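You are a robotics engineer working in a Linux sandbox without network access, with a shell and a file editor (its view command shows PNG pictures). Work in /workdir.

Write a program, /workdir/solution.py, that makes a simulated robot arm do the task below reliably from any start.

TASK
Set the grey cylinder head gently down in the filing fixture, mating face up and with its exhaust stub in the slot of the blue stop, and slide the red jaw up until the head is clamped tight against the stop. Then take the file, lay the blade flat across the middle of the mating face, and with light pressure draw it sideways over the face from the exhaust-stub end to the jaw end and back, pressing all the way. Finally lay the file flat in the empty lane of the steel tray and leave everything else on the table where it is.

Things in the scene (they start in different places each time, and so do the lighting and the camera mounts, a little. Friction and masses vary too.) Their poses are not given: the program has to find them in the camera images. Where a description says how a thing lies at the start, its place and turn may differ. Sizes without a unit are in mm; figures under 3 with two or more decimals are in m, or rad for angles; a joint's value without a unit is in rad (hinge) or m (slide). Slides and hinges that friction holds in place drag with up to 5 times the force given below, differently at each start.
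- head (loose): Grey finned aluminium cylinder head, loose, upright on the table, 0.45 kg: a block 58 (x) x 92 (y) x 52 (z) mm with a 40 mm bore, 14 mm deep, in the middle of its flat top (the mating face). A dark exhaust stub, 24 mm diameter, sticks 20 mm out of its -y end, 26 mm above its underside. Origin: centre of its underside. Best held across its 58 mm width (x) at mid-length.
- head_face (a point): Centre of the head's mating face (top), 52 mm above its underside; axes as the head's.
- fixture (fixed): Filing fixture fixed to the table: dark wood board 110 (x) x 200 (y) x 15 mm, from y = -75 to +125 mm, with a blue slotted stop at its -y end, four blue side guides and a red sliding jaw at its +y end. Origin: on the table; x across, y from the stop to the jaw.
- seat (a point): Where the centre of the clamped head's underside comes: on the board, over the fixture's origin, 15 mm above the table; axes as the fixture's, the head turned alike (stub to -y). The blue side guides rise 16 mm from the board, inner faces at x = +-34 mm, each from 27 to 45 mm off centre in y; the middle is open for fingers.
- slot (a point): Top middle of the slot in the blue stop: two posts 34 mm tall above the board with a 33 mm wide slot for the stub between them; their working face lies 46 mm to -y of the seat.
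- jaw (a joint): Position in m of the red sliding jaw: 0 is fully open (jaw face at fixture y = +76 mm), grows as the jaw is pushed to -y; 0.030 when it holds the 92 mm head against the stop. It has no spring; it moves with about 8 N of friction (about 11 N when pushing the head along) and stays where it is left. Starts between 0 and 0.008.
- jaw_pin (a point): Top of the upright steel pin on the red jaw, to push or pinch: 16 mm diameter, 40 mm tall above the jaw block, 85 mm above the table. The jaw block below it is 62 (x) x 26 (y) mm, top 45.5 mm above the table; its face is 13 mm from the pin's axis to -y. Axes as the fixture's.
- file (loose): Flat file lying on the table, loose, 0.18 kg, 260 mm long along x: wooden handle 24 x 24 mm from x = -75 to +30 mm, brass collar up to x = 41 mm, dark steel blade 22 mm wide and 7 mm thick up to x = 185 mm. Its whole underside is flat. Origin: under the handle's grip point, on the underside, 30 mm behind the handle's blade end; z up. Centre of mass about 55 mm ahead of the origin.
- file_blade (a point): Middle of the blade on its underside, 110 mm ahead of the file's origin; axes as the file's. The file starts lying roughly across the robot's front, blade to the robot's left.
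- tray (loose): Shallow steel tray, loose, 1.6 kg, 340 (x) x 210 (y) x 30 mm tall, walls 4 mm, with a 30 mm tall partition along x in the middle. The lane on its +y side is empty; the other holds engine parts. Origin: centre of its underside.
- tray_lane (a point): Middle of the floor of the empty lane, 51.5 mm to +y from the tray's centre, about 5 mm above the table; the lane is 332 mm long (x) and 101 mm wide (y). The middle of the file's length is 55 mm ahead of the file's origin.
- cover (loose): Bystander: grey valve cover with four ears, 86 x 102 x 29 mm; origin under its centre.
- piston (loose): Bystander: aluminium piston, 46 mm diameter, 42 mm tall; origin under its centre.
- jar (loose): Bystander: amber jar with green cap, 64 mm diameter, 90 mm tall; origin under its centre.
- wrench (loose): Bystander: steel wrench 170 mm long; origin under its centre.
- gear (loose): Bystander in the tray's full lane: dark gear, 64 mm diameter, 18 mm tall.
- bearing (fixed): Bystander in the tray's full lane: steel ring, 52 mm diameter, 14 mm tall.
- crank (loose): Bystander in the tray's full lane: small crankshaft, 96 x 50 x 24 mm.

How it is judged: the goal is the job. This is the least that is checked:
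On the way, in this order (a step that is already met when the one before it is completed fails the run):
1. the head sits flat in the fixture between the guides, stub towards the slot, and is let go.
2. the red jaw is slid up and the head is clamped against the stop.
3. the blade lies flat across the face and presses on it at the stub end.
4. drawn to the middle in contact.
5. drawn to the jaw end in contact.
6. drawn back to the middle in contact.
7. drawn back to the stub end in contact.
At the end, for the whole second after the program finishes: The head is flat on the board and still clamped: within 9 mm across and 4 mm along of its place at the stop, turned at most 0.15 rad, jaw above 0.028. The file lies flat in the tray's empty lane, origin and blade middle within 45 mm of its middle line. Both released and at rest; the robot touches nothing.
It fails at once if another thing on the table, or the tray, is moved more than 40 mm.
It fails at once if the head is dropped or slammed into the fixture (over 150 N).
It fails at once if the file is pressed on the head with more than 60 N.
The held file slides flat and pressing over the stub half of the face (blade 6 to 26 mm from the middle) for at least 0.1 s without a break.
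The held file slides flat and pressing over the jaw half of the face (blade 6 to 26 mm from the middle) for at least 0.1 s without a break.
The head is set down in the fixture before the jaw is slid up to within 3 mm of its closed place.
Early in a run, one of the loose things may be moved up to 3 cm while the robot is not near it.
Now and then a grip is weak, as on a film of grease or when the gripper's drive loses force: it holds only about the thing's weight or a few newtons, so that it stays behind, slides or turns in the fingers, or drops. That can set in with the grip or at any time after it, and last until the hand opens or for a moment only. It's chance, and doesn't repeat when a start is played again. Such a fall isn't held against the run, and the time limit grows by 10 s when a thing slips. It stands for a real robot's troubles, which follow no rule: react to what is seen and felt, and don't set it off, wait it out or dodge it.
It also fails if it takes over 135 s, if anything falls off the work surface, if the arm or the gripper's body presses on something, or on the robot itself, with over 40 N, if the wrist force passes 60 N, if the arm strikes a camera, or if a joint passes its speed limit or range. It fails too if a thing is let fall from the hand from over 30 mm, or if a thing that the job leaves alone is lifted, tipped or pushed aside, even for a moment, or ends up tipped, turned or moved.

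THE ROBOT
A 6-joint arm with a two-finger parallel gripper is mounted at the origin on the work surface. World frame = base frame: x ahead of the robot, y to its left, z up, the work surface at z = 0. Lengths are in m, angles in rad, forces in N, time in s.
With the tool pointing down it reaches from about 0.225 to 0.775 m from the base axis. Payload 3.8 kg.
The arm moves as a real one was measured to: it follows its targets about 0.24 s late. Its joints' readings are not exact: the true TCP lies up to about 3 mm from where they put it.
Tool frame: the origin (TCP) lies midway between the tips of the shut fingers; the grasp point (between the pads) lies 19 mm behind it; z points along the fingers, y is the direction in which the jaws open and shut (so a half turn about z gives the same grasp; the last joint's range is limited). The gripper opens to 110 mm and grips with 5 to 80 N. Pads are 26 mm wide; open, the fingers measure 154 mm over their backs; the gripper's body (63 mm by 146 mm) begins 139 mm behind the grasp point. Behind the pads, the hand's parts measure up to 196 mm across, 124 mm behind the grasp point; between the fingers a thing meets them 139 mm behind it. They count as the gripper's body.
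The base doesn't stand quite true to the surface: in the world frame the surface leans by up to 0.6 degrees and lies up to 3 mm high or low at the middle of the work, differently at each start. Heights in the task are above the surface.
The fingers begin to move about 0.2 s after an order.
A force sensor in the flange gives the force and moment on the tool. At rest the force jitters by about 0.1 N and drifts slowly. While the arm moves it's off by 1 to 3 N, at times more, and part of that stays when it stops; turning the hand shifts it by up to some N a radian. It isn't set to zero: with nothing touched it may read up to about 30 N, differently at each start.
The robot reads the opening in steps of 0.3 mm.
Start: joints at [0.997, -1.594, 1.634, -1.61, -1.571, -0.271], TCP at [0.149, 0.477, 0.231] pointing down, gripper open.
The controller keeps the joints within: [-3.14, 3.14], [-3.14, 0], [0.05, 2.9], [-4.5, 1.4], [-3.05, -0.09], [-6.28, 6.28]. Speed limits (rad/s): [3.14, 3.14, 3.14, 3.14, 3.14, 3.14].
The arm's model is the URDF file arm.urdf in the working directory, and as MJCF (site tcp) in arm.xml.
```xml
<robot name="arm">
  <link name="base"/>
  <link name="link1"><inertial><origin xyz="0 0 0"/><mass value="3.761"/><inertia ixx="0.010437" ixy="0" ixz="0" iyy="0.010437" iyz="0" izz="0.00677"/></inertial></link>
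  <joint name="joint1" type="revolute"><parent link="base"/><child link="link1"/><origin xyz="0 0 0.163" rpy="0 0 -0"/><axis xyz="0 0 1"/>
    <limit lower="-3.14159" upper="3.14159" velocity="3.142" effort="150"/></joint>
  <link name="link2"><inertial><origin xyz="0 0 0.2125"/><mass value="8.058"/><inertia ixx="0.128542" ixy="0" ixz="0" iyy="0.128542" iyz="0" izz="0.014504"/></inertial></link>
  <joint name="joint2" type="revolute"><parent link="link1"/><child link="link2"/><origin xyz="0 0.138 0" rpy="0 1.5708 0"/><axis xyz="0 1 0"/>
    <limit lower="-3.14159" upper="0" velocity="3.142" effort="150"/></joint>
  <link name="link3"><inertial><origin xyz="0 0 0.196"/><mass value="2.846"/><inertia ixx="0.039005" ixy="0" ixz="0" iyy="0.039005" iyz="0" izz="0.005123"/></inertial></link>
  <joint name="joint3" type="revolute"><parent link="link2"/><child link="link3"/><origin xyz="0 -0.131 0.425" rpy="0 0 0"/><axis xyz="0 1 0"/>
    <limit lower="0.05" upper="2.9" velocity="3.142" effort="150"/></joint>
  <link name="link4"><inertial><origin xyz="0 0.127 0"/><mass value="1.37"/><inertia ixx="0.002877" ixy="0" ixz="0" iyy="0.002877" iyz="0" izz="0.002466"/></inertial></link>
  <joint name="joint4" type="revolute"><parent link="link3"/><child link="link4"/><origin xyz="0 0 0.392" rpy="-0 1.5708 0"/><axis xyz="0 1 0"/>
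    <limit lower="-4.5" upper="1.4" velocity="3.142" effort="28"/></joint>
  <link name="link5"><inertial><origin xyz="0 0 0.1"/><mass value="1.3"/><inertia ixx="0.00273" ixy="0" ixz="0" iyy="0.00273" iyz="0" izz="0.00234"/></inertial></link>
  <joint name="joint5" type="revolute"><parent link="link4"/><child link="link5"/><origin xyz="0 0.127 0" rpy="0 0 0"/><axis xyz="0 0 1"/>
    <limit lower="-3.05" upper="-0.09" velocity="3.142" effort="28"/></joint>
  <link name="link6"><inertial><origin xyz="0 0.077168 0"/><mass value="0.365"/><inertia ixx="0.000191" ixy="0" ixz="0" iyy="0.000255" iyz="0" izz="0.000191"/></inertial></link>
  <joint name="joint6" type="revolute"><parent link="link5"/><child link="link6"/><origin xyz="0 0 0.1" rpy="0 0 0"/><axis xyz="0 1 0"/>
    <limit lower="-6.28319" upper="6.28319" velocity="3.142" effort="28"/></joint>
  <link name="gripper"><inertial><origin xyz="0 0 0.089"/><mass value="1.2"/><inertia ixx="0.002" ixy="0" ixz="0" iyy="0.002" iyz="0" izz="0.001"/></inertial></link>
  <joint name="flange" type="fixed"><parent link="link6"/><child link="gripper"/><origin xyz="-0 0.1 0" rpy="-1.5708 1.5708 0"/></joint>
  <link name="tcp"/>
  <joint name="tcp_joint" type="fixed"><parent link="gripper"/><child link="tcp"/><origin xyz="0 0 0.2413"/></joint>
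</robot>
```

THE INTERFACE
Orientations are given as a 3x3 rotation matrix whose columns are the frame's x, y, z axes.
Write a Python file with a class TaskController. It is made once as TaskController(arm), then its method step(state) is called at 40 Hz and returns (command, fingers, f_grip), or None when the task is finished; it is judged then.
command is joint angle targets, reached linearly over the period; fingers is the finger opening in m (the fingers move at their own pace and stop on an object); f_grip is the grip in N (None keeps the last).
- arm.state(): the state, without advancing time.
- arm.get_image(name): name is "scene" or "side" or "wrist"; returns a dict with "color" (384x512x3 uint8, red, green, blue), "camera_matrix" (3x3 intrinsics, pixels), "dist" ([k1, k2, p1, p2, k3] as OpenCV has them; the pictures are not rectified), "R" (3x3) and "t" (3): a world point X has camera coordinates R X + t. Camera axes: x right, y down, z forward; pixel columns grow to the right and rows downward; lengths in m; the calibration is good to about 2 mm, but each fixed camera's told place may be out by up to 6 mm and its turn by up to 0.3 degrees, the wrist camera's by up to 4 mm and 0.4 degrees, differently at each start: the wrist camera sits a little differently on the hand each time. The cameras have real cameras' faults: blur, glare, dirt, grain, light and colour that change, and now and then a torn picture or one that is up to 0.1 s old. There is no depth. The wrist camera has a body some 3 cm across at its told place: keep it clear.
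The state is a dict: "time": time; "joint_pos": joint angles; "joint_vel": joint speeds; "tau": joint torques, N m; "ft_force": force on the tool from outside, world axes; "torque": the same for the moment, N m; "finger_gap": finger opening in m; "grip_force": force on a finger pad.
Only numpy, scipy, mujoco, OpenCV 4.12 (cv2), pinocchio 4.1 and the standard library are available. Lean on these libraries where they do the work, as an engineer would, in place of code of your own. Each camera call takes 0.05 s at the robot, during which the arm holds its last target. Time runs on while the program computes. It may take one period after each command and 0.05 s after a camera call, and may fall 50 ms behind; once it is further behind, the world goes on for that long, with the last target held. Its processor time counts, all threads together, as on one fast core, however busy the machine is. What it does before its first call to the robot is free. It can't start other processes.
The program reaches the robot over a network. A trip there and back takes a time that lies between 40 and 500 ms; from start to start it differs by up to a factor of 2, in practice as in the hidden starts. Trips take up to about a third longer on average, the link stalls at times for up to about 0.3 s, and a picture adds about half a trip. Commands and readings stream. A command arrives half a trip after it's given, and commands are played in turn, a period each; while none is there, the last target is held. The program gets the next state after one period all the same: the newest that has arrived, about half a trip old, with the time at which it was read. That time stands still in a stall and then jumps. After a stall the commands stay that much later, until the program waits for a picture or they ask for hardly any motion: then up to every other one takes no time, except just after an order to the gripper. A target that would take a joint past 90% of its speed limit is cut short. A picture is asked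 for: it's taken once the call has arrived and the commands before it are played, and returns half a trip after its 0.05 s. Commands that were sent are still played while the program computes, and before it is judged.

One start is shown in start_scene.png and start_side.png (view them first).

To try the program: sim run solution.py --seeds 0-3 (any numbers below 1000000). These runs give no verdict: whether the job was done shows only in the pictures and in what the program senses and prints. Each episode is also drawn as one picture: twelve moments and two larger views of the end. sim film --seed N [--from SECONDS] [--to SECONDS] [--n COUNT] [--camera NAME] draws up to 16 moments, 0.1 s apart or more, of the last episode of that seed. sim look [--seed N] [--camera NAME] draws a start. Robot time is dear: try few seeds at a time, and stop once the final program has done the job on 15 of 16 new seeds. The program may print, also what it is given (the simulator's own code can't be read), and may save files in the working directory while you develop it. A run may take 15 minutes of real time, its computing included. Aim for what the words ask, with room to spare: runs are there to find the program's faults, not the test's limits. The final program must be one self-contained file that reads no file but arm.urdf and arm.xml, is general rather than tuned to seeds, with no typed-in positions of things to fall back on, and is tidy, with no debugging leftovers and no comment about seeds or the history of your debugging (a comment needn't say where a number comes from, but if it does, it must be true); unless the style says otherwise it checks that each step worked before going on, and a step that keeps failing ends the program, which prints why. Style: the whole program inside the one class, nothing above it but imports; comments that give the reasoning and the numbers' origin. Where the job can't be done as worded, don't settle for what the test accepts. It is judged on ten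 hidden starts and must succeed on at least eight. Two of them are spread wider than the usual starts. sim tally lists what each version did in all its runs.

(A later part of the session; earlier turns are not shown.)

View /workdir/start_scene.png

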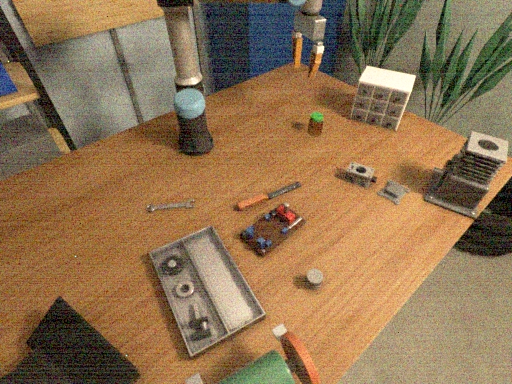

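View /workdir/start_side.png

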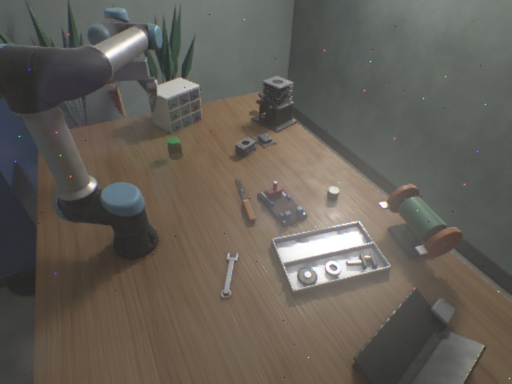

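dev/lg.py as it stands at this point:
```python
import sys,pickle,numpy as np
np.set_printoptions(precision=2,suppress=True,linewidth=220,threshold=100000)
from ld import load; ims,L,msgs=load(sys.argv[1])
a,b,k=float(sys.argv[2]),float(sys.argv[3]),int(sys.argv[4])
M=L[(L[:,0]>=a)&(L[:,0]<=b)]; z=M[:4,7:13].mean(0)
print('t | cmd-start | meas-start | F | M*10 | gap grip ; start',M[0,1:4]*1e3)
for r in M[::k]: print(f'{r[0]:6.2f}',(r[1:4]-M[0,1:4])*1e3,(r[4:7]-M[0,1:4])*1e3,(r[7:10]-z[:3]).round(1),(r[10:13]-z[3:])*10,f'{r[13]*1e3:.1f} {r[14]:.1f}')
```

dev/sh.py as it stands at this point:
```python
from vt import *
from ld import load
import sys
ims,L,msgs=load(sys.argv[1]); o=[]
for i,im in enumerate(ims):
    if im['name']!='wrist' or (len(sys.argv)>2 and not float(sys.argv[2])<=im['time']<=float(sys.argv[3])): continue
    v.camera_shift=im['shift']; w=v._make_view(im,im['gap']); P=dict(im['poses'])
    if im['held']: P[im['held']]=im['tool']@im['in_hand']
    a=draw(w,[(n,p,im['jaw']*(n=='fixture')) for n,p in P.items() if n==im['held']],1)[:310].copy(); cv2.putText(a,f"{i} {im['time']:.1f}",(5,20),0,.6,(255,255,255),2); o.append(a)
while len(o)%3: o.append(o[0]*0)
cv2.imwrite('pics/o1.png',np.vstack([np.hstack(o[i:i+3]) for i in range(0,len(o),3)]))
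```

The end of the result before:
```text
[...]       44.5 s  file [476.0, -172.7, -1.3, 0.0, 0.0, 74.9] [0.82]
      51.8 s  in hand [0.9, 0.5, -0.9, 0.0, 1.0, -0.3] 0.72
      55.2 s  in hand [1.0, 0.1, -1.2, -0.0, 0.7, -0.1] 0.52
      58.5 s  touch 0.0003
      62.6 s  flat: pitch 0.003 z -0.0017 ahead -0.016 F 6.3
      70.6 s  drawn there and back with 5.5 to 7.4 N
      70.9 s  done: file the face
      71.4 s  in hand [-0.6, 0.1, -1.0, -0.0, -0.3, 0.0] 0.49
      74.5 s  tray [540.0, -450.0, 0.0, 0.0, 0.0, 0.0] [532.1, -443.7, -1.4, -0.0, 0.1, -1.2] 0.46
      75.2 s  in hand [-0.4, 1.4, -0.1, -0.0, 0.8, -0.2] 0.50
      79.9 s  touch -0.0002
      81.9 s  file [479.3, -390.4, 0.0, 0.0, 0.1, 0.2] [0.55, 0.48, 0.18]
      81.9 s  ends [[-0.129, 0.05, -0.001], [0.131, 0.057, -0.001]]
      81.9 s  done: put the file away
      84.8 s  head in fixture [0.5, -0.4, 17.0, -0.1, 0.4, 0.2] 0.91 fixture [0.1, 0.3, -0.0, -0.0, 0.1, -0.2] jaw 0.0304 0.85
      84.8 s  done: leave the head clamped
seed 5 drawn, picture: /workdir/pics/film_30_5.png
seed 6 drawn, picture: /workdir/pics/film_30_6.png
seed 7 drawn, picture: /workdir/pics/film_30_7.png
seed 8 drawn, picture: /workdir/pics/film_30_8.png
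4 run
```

```bash
cd /workdir; python dev/lg.py fbf91 37.5 47 8;python dev/lg.py 9fec7 40 49 10; python dev/lg.py 9fec7 61.5 66 6; python dev/lg.py fbf91 13 16 8; python dev/sh.py 9fec7 15 80; cp pics/o1.png pics/o2.png;  python dev/sh.py ca8a8 40 95
```

View /workdir/pics/o2.png

View /workdir/pics/o1.png

```text
t | cmd-start | meas-start | F | M*10 | gap grip ; start [685.73  67.88  57.77]
 37.51 [0. 0. 0.] [ 0.18 -0.08 16.97] [-0.1 -0.5  0.6] [ 0.03 -0.03 -0.04] 0.5 0.0
 37.72 [0. 0. 0.] [ 0.   -0.02  3.46] [ 0.3 -0.4  0.1] [-0.12  0.04 -0.1 ] 0.5 0.0
 37.91 [0. 0. 0.] [-0.02 -0.01  0.71] [ 0.5 -0.1  0.1] [-0.1  -0.   -0.11] 0.5 0.0
 38.07 [-0.04 -0.6   0.  ] [0.   0.   0.19] [ 0.5 -0.1  1.2] [-0.04 -0.03 -0.22] 0.5 0.0
 38.26 [-0.17 -2.69  0.  ] [-0.    0.    0.04] [ 0.7 -0.2  0.6] [-0.02  0.04 -0.13] 0.5 0.0
 38.50 [-0.32 -5.09  0.  ] [ 0.   -0.22  0.01] [ 0.2 -0.1  0.8] [ 0.11 -0.07 -0.03] 0.5 0.0
 38.71 [-0.47 -7.49  0.  ] [-0.11 -1.64 -0.01] [0.8 0.1 0.9] [ 0.1 -0.1 -0.2] 0.5 0.0
 38.91 [-0.61 -9.58  0.  ] [-0.23 -3.61 -0.  ] [0.9 0.3 0.3] [ 0.03  0.05 -0.07] 0.5 0.0
 39.11 [ -0.76 -11.98   0.  ] [-0.37 -5.85  0.01] [-0.1  0.3  0.6] [-0.02  0.02  0.07] 0.5 0.0
 39.31 [ -0.91 -14.37   0.  ] [-0.51 -7.94 -0.01] [0.5 1.  0. ] [ 2.94 -0.15  0.03] 0.5 0.4
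 39.44 [ -1.02 -16.17   0.  ] [-0.64 -9.18 -0.07] [0.5 3.3 0.1] [ 9.35 -0.7  -0.02] 0.5 1.2
 39.68 [ -1.16 -18.26   0.  ] [ -0.87 -11.36  -0.12] [-0.1  7.2 -0.1] [22.47 -0.74 -0.25] 0.5 3.1
 39.89 [ -1.29 -20.36   0.  ] [ -1.09 -13.21  -0.14] [ 0.2 10.4  0.1] [31.83  0.92 -0.42] 0.5 4.6
 40.08 [ -1.44 -22.75   0.  ] [ -1.3  -14.85  -0.17] [-0.4 12.3  0.6] [38.16  3.03 -0.64] 0.5 5.6
 40.26 [ -1.59 -25.15   0.  ] [ -1.42 -16.41  -0.17] [-0.5 12.3  1.1] [38.38  3.28 -0.52] 0.5 5.6
 40.52 [ -1.74 -27.54   0.  ] [ -1.59 -19.28  -0.17] [-0.3 12.4  0.5] [38.31  3.18 -0.56] 0.5 5.6
 40.70 [ -1.85 -29.27   0.  ] [ -1.72 -21.46  -0.17] [-0.7 12.1  0.6] [38.16  2.91 -0.64] 0.5 5.6
 40.89 [ -1.88 -29.64   0.  ] [ -1.85 -23.71  -0.16] [-0.1 12.9  0.6] [38.19  2.83 -0.59] 0.5 5.6
 41.12 [ -1.91 -30.24   0.  ] [ -1.99 -26.05  -0.17] [-0.4 12.2  0.1] [38.01  2.53 -0.7 ] 0.5 5.6
 41.32 [ -1.95 -30.84   0.  ] [ -2.06 -27.16  -0.17] [-0.3 11.8  0.4] [37.98  2.49 -0.64] 0.5 5.6
 41.51 [ -1.99 -31.44   0.  ] [ -2.1  -27.81  -0.16] [-0.6 11.9  0.4] [38.02  2.53 -0.63] 0.5 5.6
 41.67 [ -2.02 -31.96   0.  ] [ -2.12 -28.32  -0.16] [-0.3 11.8  0.7] [38.01  2.45 -0.62] 0.5 5.6
 41.88 [ -2.06 -32.49   0.  ] [ -2.17 -28.98  -0.16] [-0.3 12.3  0.6] [38.06  2.4  -0.58] 0.5 5.6
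 42.11 [ -2.09 -33.08   0.  ] [ -2.21 -29.63  -0.18] [-0.1 12.4  0.6] [38.05  2.39 -0.55] 0.5 5.6
 42.30 [ -2.13 -33.68   0.  ] [ -2.24 -30.11  -0.16] [-0.5 12.5  0.7] [37.96  2.32 -0.65] 0.5 5.6
 42.49 [ -2.17 -34.28   0.  ] [ -2.27 -30.65  -0.16] [-0.6 11.9  0.2] [37.98  2.24 -0.61] 0.5 5.6
 42.69 [ -2.21 -34.88   0.  ] [ -2.3  -31.24  -0.17] [-0.2 11.9  0.3] [37.97  2.22 -0.74] 0.5 5.6
 42.92 [ -2.24 -35.4    0.  ] [ -2.35 -31.83  -0.17] [-0.4 12.7  0.7] [39.6   2.52 -0.71] 0.5 5.9
 43.11 [ -2.28 -36.     0.  ] [ -2.42 -32.34  -0.19] [-0.4 12.9  1.3] [41.48  3.33 -0.72] 0.5 6.2
 43.31 [ -2.32 -36.6    0.  ] [ -2.48 -32.84  -0.18] [-0.6 13.2  0.7] [42.2   3.57 -0.8 ] 0.5 6.3
 43.50 [ -2.35 -37.2    0.  ] [ -2.51 -33.39  -0.2 ] [-0.4 13.4  0.9] [42.28  3.59 -0.84] 0.5 6.3
 43.59 [ -2.37 -37.5    0.  ] [ -2.52 -33.66  -0.19] [-0.5 13.6  0.7] [42.25  3.7  -0.8 ] 0.5 6.3
 43.92 [ -2.41 -38.02   0.  ] [ -2.58 -34.57  -0.19] [-0.4 13.8  0.9] [42.14  3.57 -0.77] 0.5 6.3
 44.11 [ -2.44 -38.62   0.  ] [ -2.6  -34.96  -0.19] [-0.8 13.6  0.7] [42.05  3.6  -0.7 ] 0.5 6.3
 44.32 [ -2.47 -39.07   0.  ] [ -2.64 -35.4   -0.2 ] [-0.7 13.6  0.3] [42.23  3.63 -0.68] 0.5 6.3
 44.52 [ -2.51 -39.67   0.  ] [ -2.67 -36.    -0.19] [-1.1 13.7  0.4] [42.18  3.71 -0.59] 0.5 6.3
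 44.72 [ -2.55 -40.27   0.  ] [ -2.7  -36.53  -0.19] [-0.4 13.9  0.5] [42.15  3.54 -0.75] 0.5 6.3
 44.89 [ -2.59 -40.87   0.  ] [ -2.73 -37.    -0.2 ] [-0.5 13.5  0.9] [42.23  3.46 -0.74] 0.5 6.3
 45.11 [ -2.62 -41.47   0.  ] [ -2.78 -37.64  -0.2 ] [-0.7 13.6  0.8] [42.23  3.4  -0.81] 0.5 6.3
 45.27 [ -2.66 -42.07   0.  ] [ -2.79 -38.11  -0.19] [-0.3 13.1  0.5] [42.22  3.41 -0.8 ] 0.5 6.3
 45.50 [ -2.7  -42.66   0.  ] [ -2.86 -38.67  -0.22] [-0.5 14.3  0.9] [44.54  4.02 -0.71] 0.5 6.7
 45.72 [ -2.74 -43.26   0.  ] [ -2.94 -39.24  -0.22] [-0.9 14.8  1.2] [46.46  4.8  -0.8 ] 0.5 7.0
 45.91 [ -2.78 -43.86   0.  ] [ -3.   -39.78  -0.24] [-1.2 15.3  1. ] [48.26  5.55 -0.86] 0.5 7.2
 46.11 [ -2.7  -43.33   0.14] [ -2.14 -40.89   1.54] [-5.3 14.1 19.6] [41.47 18.31 -1.  ] 0.5 16.1
 46.28 [ -1.81 -34.82   2.16] [ -2.15 -41.21   1.7 ] [-5.1 14.9 19.4] [45.78 17.79 -0.87] 0.5 16.3
 46.49 [ -1.81 -34.82  38.36] [ -2.16 -41.15   1.74] [-5.3 14.3 18.7] [42.75 18.03 -0.83] 0.5 16.0
 46.72 [ -1.81 -34.82  57.23] [ -1.86 -37.59   2.96] [-3.8 -1.8  9. ] [-6.97 13.24 -0.5 ] 0.5 9.0
 46.92 [ -1.85 -35.19  57.23] [ -1.83 -35.36  21.6 ] [ 1.5 -0.2 -1.5] [-0.   -0.04 -0.02] 0.5 0.0
t | cmd-start | meas-start | F | M*10 | gap grip ; start [609.02  60.39  57.24]
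 40.02 [0. 0. 0.] [-0.02 -0.    1.44] [-0.1 -0.1  0.2] [ 0.08  0.02 -0.01] 0.5 0.0
 40.26 [-0.04 -0.3   0.  ] [-0.01  0.01  0.2 ] [ 0.1  0.3 -0.2] [-0.05 -0.02 -0.01] 0.5 0.0
 40.52 [-0.41 -3.27  0.  ] [-0.01 -0.    0.01] [ 0.3  0.3 -0.3] [-0.03 -0.13  0.05] 0.5 0.0
 40.81 [-0.78 -6.25  0.  ] [-0.01  0.01 -0.  ] [ 0.2  0.4 -0.3] [-0.02  0.05 -0.01] 0.5 0.0
 41.04 [-1.15 -9.23  0.  ] [-0.13 -0.97 -0.01] [ 0.5 -0.1 -0.5] [ 0.03 -0.04 -0.11] 0.5 0.0
 41.31 [ -1.52 -12.21   0.  ] [-0.47 -3.77  0.  ] [ 0.2  0.  -0.2] [ 0.06 -0.02 -0.03] 0.5 0.0
 41.54 [ -1.89 -15.18   0.  ] [-0.81 -6.5  -0.01] [-0.6  0.4 -0.6] [0.33 0.11 0.03] 0.5 0.0
 41.76 [ -2.15 -17.27   0.  ] [-1.09 -8.75  0.02] [ 0.8  3.1 -0.7] [ 9.35 -1.94 -0.08] 0.5 1.4
 42.04 [ -2.52 -20.24   0.  ] [ -1.42 -11.    -0.02] [ 2.5 11.1 -1.3] [34.21 -7.51 -0.18] 0.5 4.9
 42.31 [ -2.9  -23.22   0.  ] [ -1.76 -13.66  -0.02] [ 2.7 11.9 -1.7] [37.09 -8.6  -0.26] 0.5 5.3
 42.57 [ -3.27 -26.2    0.  ] [ -2.12 -16.64  -0.02] [ 2.7 12.3 -1.5] [37.   -8.91 -0.25] 0.5 5.3
 42.73 [ -3.53 -28.28   0.  ] [ -2.36 -18.62  -0.02] [ 2.6 12.3 -1.2] [37.27 -9.19 -0.12] 0.5 5.3
 43.07 [ -3.9  -31.26   0.  ] [ -2.85 -22.58  -0.03] [ 2.9 12.1 -1. ] [37.12 -9.7  -0.09] 0.5 5.3
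 43.30 [ -4.23 -33.94   0.  ] [ -3.15 -25.15  -0.04] [ 3.3 12.  -1.7] [37.08 -9.89 -0.15] 0.5 5.3
 43.36 [ -4.26 -34.16   0.  ] [ -3.23 -25.72  -0.03] [ 3.  12.3 -1.8] [37.07 -9.97 -0.16] 0.5 5.3
 43.80 [ -4.34 -34.83   0.  ] [ -3.75 -30.09  -0.04] [ 3.4 12.3 -1.6] [ 36.79 -10.54  -0.05] 0.5 5.2
 44.03 [ -4.43 -35.5    0.  ] [ -3.91 -31.36  -0.04] [ 3.3 12.3 -2. ] [ 36.92 -10.79  -0.06] 0.5 5.2
 44.24 [ -4.52 -36.24   0.  ] [ -4.02 -32.26  -0.05] [ 3.5 12.1 -2.2] [ 36.92 -10.69  -0.25] 0.5 5.2
 44.54 [ -4.6  -36.91   0.  ] [ -4.13 -33.13  -0.05] [ 4.1 13.2 -2. ] [ 40.02 -11.51  -0.12] 0.5 5.7
 44.80 [ -4.7  -37.66   0.  ] [ -4.22 -33.86  -0.05] [ 3.8 13.2 -2.1] [ 40.47 -11.66  -0.19] 0.5 5.7
 45.07 [ -4.78 -38.33   0.  ] [ -4.31 -34.59  -0.05] [ 3.9 13.3 -2.2] [ 40.5  -11.84  -0.02] 0.5 5.7
 45.31 [ -4.87 -39.07   0.  ] [ -4.39 -35.26  -0.05] [ 3.6 13.3 -2. ] [ 40.4  -11.87  -0.08] 0.5 5.7
 45.45 [ -4.93 -39.52   0.  ] [ -4.43 -35.65  -0.05] [ 3.7 12.9 -1.8] [ 40.4  -11.88  -0.17] 0.5 5.7
 45.81 [ -5.02 -40.26   0.  ] [ -4.56 -36.74  -0.04] [ 3.8 13.3 -2.3] [ 40.22 -12.09  -0.11] 0.5 5.7
 46.05 [ -5.11 -41.01   0.  ] [ -4.63 -37.26  -0.06] [ 3.9 13.2 -2.1] [ 40.46 -12.12  -0.08] 0.5 5.7
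 46.22 [ -5.18 -41.53   0.  ] [ -4.66 -37.62  -0.05] [ 3.6 13.2 -2.1] [ 40.41 -12.16  -0.15] 0.5 5.7
 46.52 [ -5.27 -42.27   0.  ] [ -4.78 -38.47  -0.06] [ 4.1 12.7 -2.1] [ 40.26 -12.28  -0.03] 0.5 5.7
 46.78 [ -5.34 -42.79   0.  ] [ -4.85 -39.1   -0.05] [ 3.9 14.  -2.3] [ 42.73 -12.77  -0.17] 0.5 6.1
 47.03 [ -5.43 -43.54   0.  ] [ -4.91 -39.53  -0.05] [ 4.5 15.4 -2.4] [ 48.44 -14.01  -0.18] 0.5 6.9
 47.32 [ -5.52 -44.28   0.  ] [ -4.95 -39.82  -0.05] [ 4.7 16.9 -2. ] [ 52.8  -14.7   -0.15] 0.5 7.5
 47.52 [ -5.6  -44.88   0.  ] [ -5.   -40.21  -0.05] [ 5.1 18.8 -1.9] [ 58.43 -15.61  -0.2 ] 0.5 8.4
 47.80 [ -5.69 -45.62   0.  ] [ -5.07 -40.66  -0.04] [ 5.3 20.9 -2.3] [ 64.67 -16.74  -0.25] 0.5 9.4
 48.04 [ -5.77 -46.29   0.  ] [ -5.13 -41.09  -0.03] [ 5.7 22.8 -1.6] [ 71.06 -17.55  -0.25] 0.5 10.3
 48.31 [ -4.39 -35.22  -0.03] [ -5.18 -41.51  -0.02] [ 5.7 24.8 -1.4] [ 77.07 -18.42  -0.44] 0.5 11.3
 48.53 [ -4.39 -35.22  34.84] [ -5.25 -41.92  -0.02] [ 6.6 26.7 -1.7] [ 82.91 -18.95  -0.52] 0.5 12.2
 48.81 [ -4.4  -35.23  57.76] [ -4.79 -38.21  -0.01] [ 3.5  8.9 -2.6] [ 29.25 -10.08  -0.08] 0.5 4.0
t | cmd-start | meas-start | F | M*10 | gap grip ; start [490.03 -91.59   2.99]
 61.52 [0. 0. 0.] [ 0.12 -0.05 -1.25] [-0.1  0.4  0.9] [ 0.39  0.78 -0.01] 41.9 0.9
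 61.72 [0. 0. 0.] [ 0.01 -0.01 -0.32] [ 0.   0.1 -1.2] [-0.48 -1.05 -0.01] 41.9 0.0
 61.88 [0. 0. 0.] [ 0.01 -0.01 -0.09] [ 0.6  0.1 -1.1] [-0.43 -1.02  0.12] 41.9 0.0
 62.02 [0. 0. 0.] [ 0.   -0.   -0.03] [ 0.5  0.2 -1.2] [-0.55 -1.06  0.11] 41.9 0.0
 62.17 [0. 0. 0.] [-0.   -0.   -0.01] [ 0.3 -0.  -1. ] [-0.51 -1.07  0.06] 30.4 0.0
 62.32 [0. 0. 0.] [ 0.01 -0.   -0.  ] [ 0.2 -0.3 -1.3] [-0.61 -1.52  0.08] 19.8 80.0
 62.46 [0. 0. 0.] [ 0.02 -0.    0.01] [ 0.6 -0.1 -1.3] [-0.61 -1.7  -0.17] 23.0 11.9
 62.62 [0. 0. 0.] [ 0.02 -0.    0.  ] [ 0.5 -0.1 -1.1] [-0.56 -1.66 -0.14] 23.2 11.3
 62.74 [0.   0.   2.89] [ 0.02 -0.   -0.  ] [ 0.6 -0.1 -1.5] [-0.71 -1.71 -0.13] 23.2 11.3
 62.88 [ 0.    0.   17.11] [ 0.01 -0.   -0.01] [ 0.5 -0.2 -1.2] [-0.7  -1.69 -0.15] 23.2 11.3
 63.02 [ 0.  0. 20.] [ 0.01  0.   -0.01] [ 0.8  0.  -1.2] [-0.54 -1.76 -0.19] 23.2 11.3
 63.17 [ 0.  0. 20.] [ 0.01 -0.   -0.  ] [ 0.4 -0.3 -1. ] [-0.67 -1.84 -0.19] 23.2 11.3
 63.37 [ 0.  0. 20.] [-0.19  0.09  2.07] [ 0.9 -0.  -2.7] [-0.63 -1.61 -0.05] 23.0 11.3
 63.52 [ 0.  0. 20.] [-0.01  0.01 11.05] [-0.3 -0.1 -1.9] [-0.44 -1.11 -0.04] 22.4 11.3
 63.66 [ 0.  0. 20.] [ 0.06 -0.02 16.55] [ 0.1  0.1 -2.1] [-0.5  -1.31 -0.05] 21.6 11.3
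 63.79 [ 0.    0.   20.04] [ 0.01  0.01 18.76] [ 0.9  0.2 -1.7] [-0.54 -1.47  0.07] 20.8 11.3
 64.59 [ 0.    0.   28.91] [-0.07  0.04 19.92] [ 0.2  0.  -2.5] [-0.62 -1.39 -0.02] 20.0 11.3
 64.72 [ 0.    0.   56.53] [-0.07  0.04 19.92] [ 0.7  0.  -2.5] [-0.55 -1.45  0.01] 20.0 11.3
 64.88 [ 0.    0.   86.08] [-0.07  0.04 19.91] [ 0.4  0.2 -2.5] [-0.61 -1.36 -0.06] 20.0 11.3
 65.04 [ 0.    0.   97.76] [ 0.08  0.02 21.1 ] [1.7 0.5 7.7] [-0.09 -5.52 -0.05] 14.2 5.9
 65.21 [  0.     0.   110.91] [-0.16  0.07 25.55] [-0.  -0.2 -1.8] [-0.51 -1.04  0.11] 0.5 0.0
 65.33 [  0.05  -2.98 112.01] [-0.05  0.02 37.15] [ 0.3  0.2 -1.8] [-0.38 -1.04  0.12] 0.5 0.0
 65.50 [  0.05  -2.98 112.01] [ 0.57 -0.28 65.72] [ 1.   0.3 -0.7] [-0.49 -1.09  0.02] 0.5 0.0
 65.66 [  0.05  -2.98 112.01] [ 0.58 -0.28 86.78] [ 0.5 -0.5 -1.5] [-0.54 -0.98 -0.13] 0.5 0.0
 65.78 [  0.05  -2.98 112.01] [ 0.33 -0.16 97.9 ] [ 0.  -0.1 -1.5] [-0.37 -1.05 -0.01] 0.5 0.0
 65.92 [  0.05  -2.98 112.01] [  0.28  -1.01 107.25] [ 0.3 -0.  -0.7] [-0.39 -0.98  0.02] 0.5 0.0
t | cmd-start | meas-start | F | M*10 | gap grip ; start [459.97 336.32  16.96]
 13.02 [0. 0. 0.] [-0.03 -0.02  1.29] [ 0.1  0.4 -0.2] [-0.07  0.03 -0.03] 76.1 0.0
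 13.22 [0. 0. 0.] [-0.01 -0.01  0.26] [0.2 0.5 0.4] [ 0.    0.01 -0.02] 76.1 0.0
 13.38 [0. 0. 0.] [ 0.   -0.    0.08] [0.1 0.1 0.2] [-0.05  0.02  0.01] 76.1 0.0
 13.62 [0. 0. 0.] [-0.01  0.    0.03] [-0.  -0.1  0.5] [-0.2   0.17  0.08] 56.9 25.0
 13.82 [0.   0.   0.47] [0.   0.   0.02] [0.1 0.  0.3] [-0.19  0.19  0.13] 56.9 25.0
 14.00 [ 0.    0.   17.11] [ 0.   -0.    0.03] [-0.1  0.1  0.2] [-0.11  0.23  0.14] 56.9 25.0
 14.22 [ 0.  0. 20.] [-0.11 -0.06  0.26] [ 0.7  0.2 -2.4] [ 0.72 -2.28  0.07] 56.9 25.0
 14.43 [ 0.  0. 20.] [-0.15 -0.08  8.92] [-1.3  0.3 -1.7] [-0.26  1.    0.09] 56.6 25.0
 14.55 [ 0.  0. 20.] [-0.11 -0.01 15.15] [-0.8 -0.  -1.6] [-0.38  2.11  0.14] 56.3 25.0
 14.59 [ 0.  0. 20.] [-0.11 -0.   16.42] [-0.3  0.5 -1.4] [-0.11  1.64  0.17] 56.1 25.0
 15.92 [0.   0.   7.95] [-0.08 -0.04 19.84] [ 0.7  0.4 -1.9] [ 0.66 -1.98  0.2 ] 55.8 25.0
```

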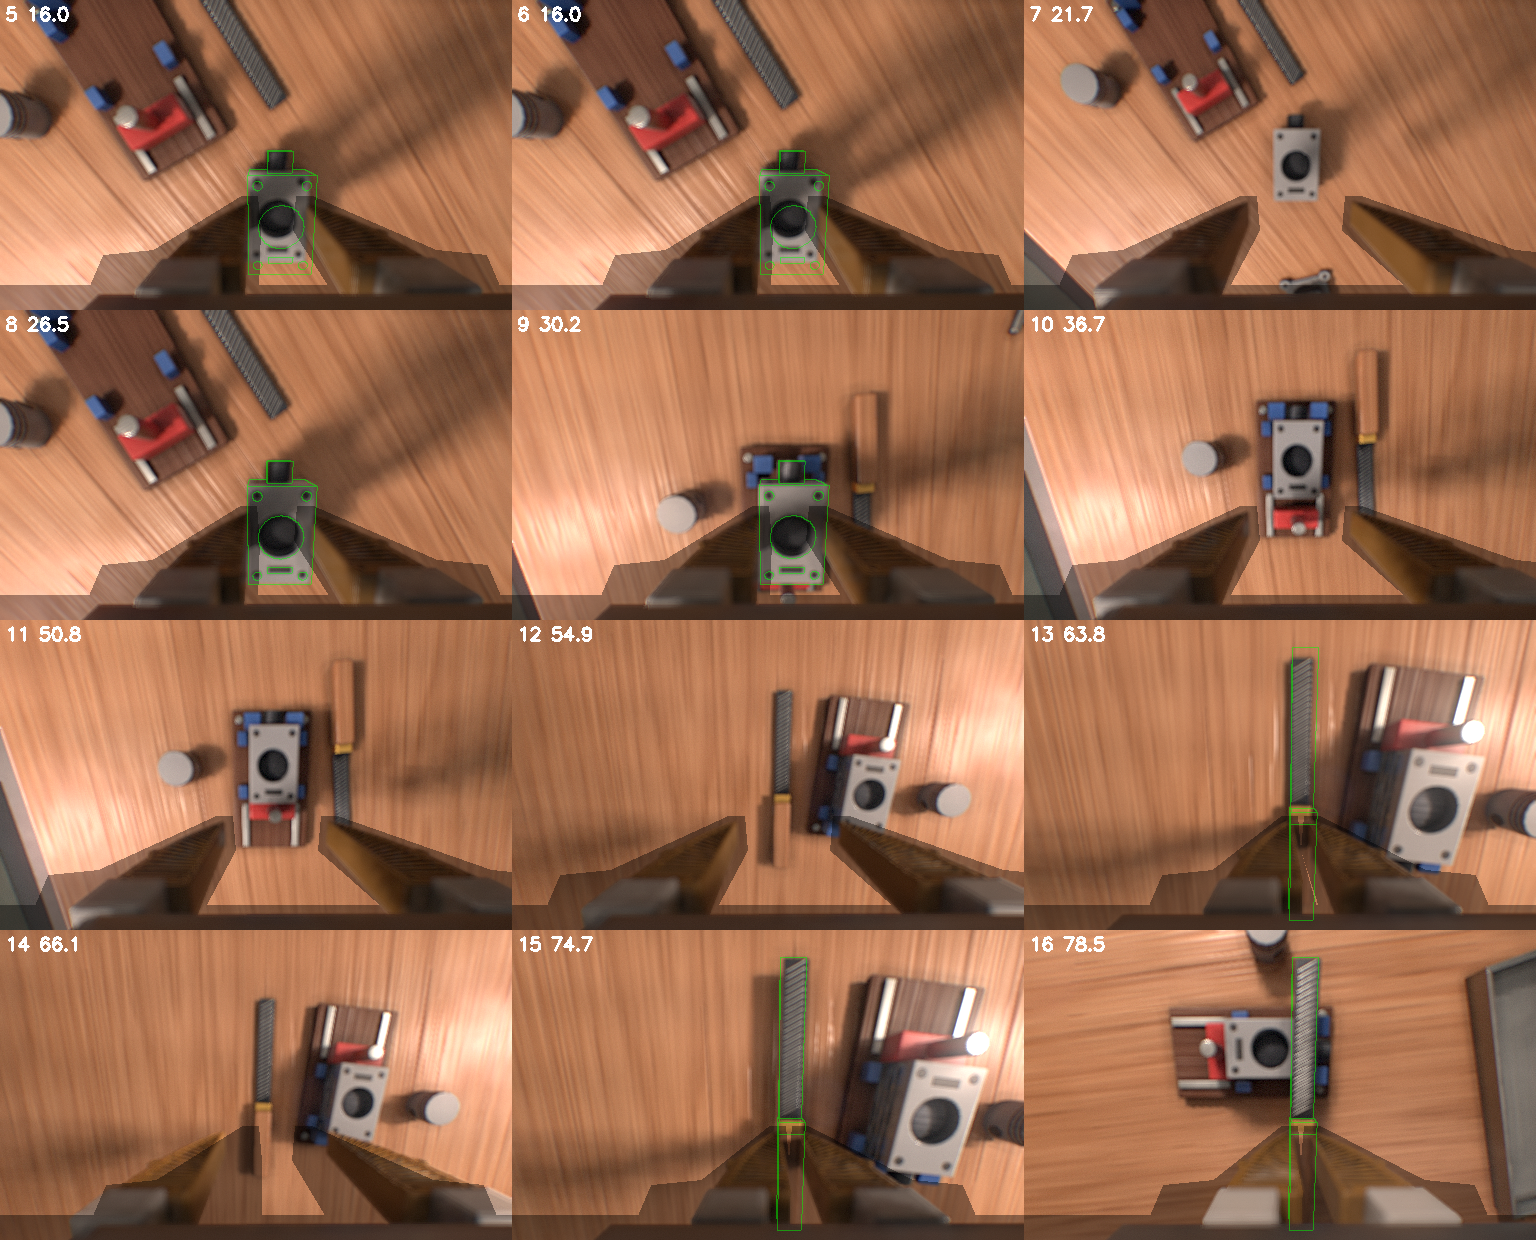

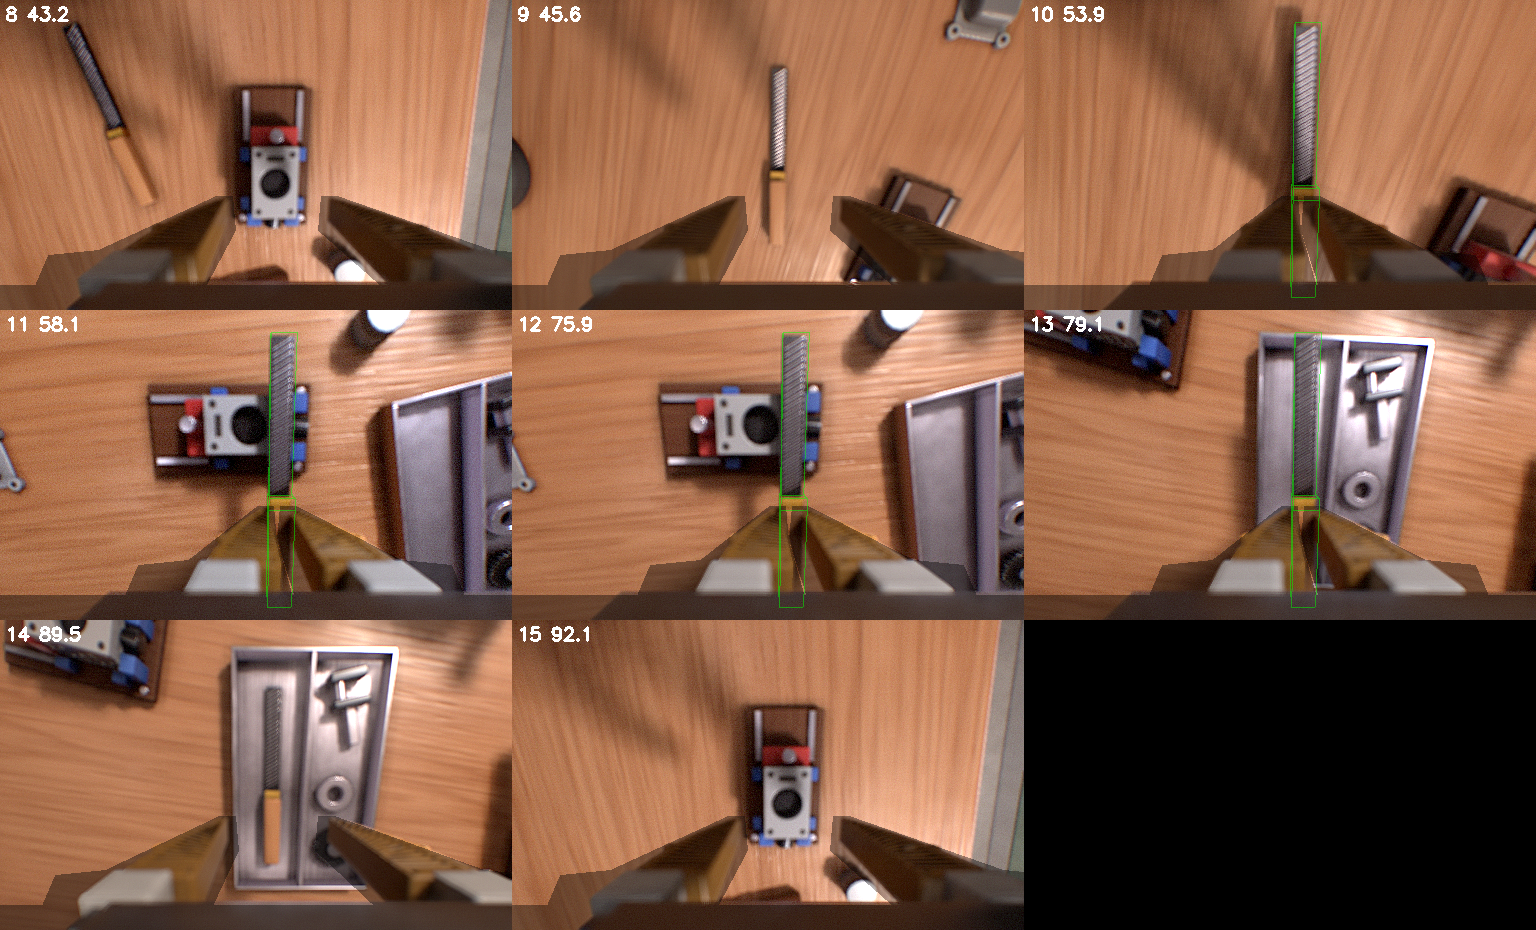

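```bash
cd /workdir; sim film --seed 6 --from 38.5 --to 46.4 --n 4 --camera wrist; sim film --seed 5 --from 34 --to 40.5 --n 4 --camera wrist; ls -t pics | head -2; python - <<'E'
import cv2,glob,os,numpy as np
f=sorted(glob.glob('pics/part_*'),key=os.path.getmtime)[-2:]
a=[cv2.imread(x) for x in f]; print([x.shape for x in a])
cv2.imwrite('pics/o1.png',np.vstack(a))
E
```

View /workdir/pics/o1.png

```text
picture: /workdir/pics/part_1_6.png
picture: /workdir/pics/part_2_5.png
part_2_5.png
part_1_6.png
[(900, 1200, 3), (900, 1200, 3)]
```

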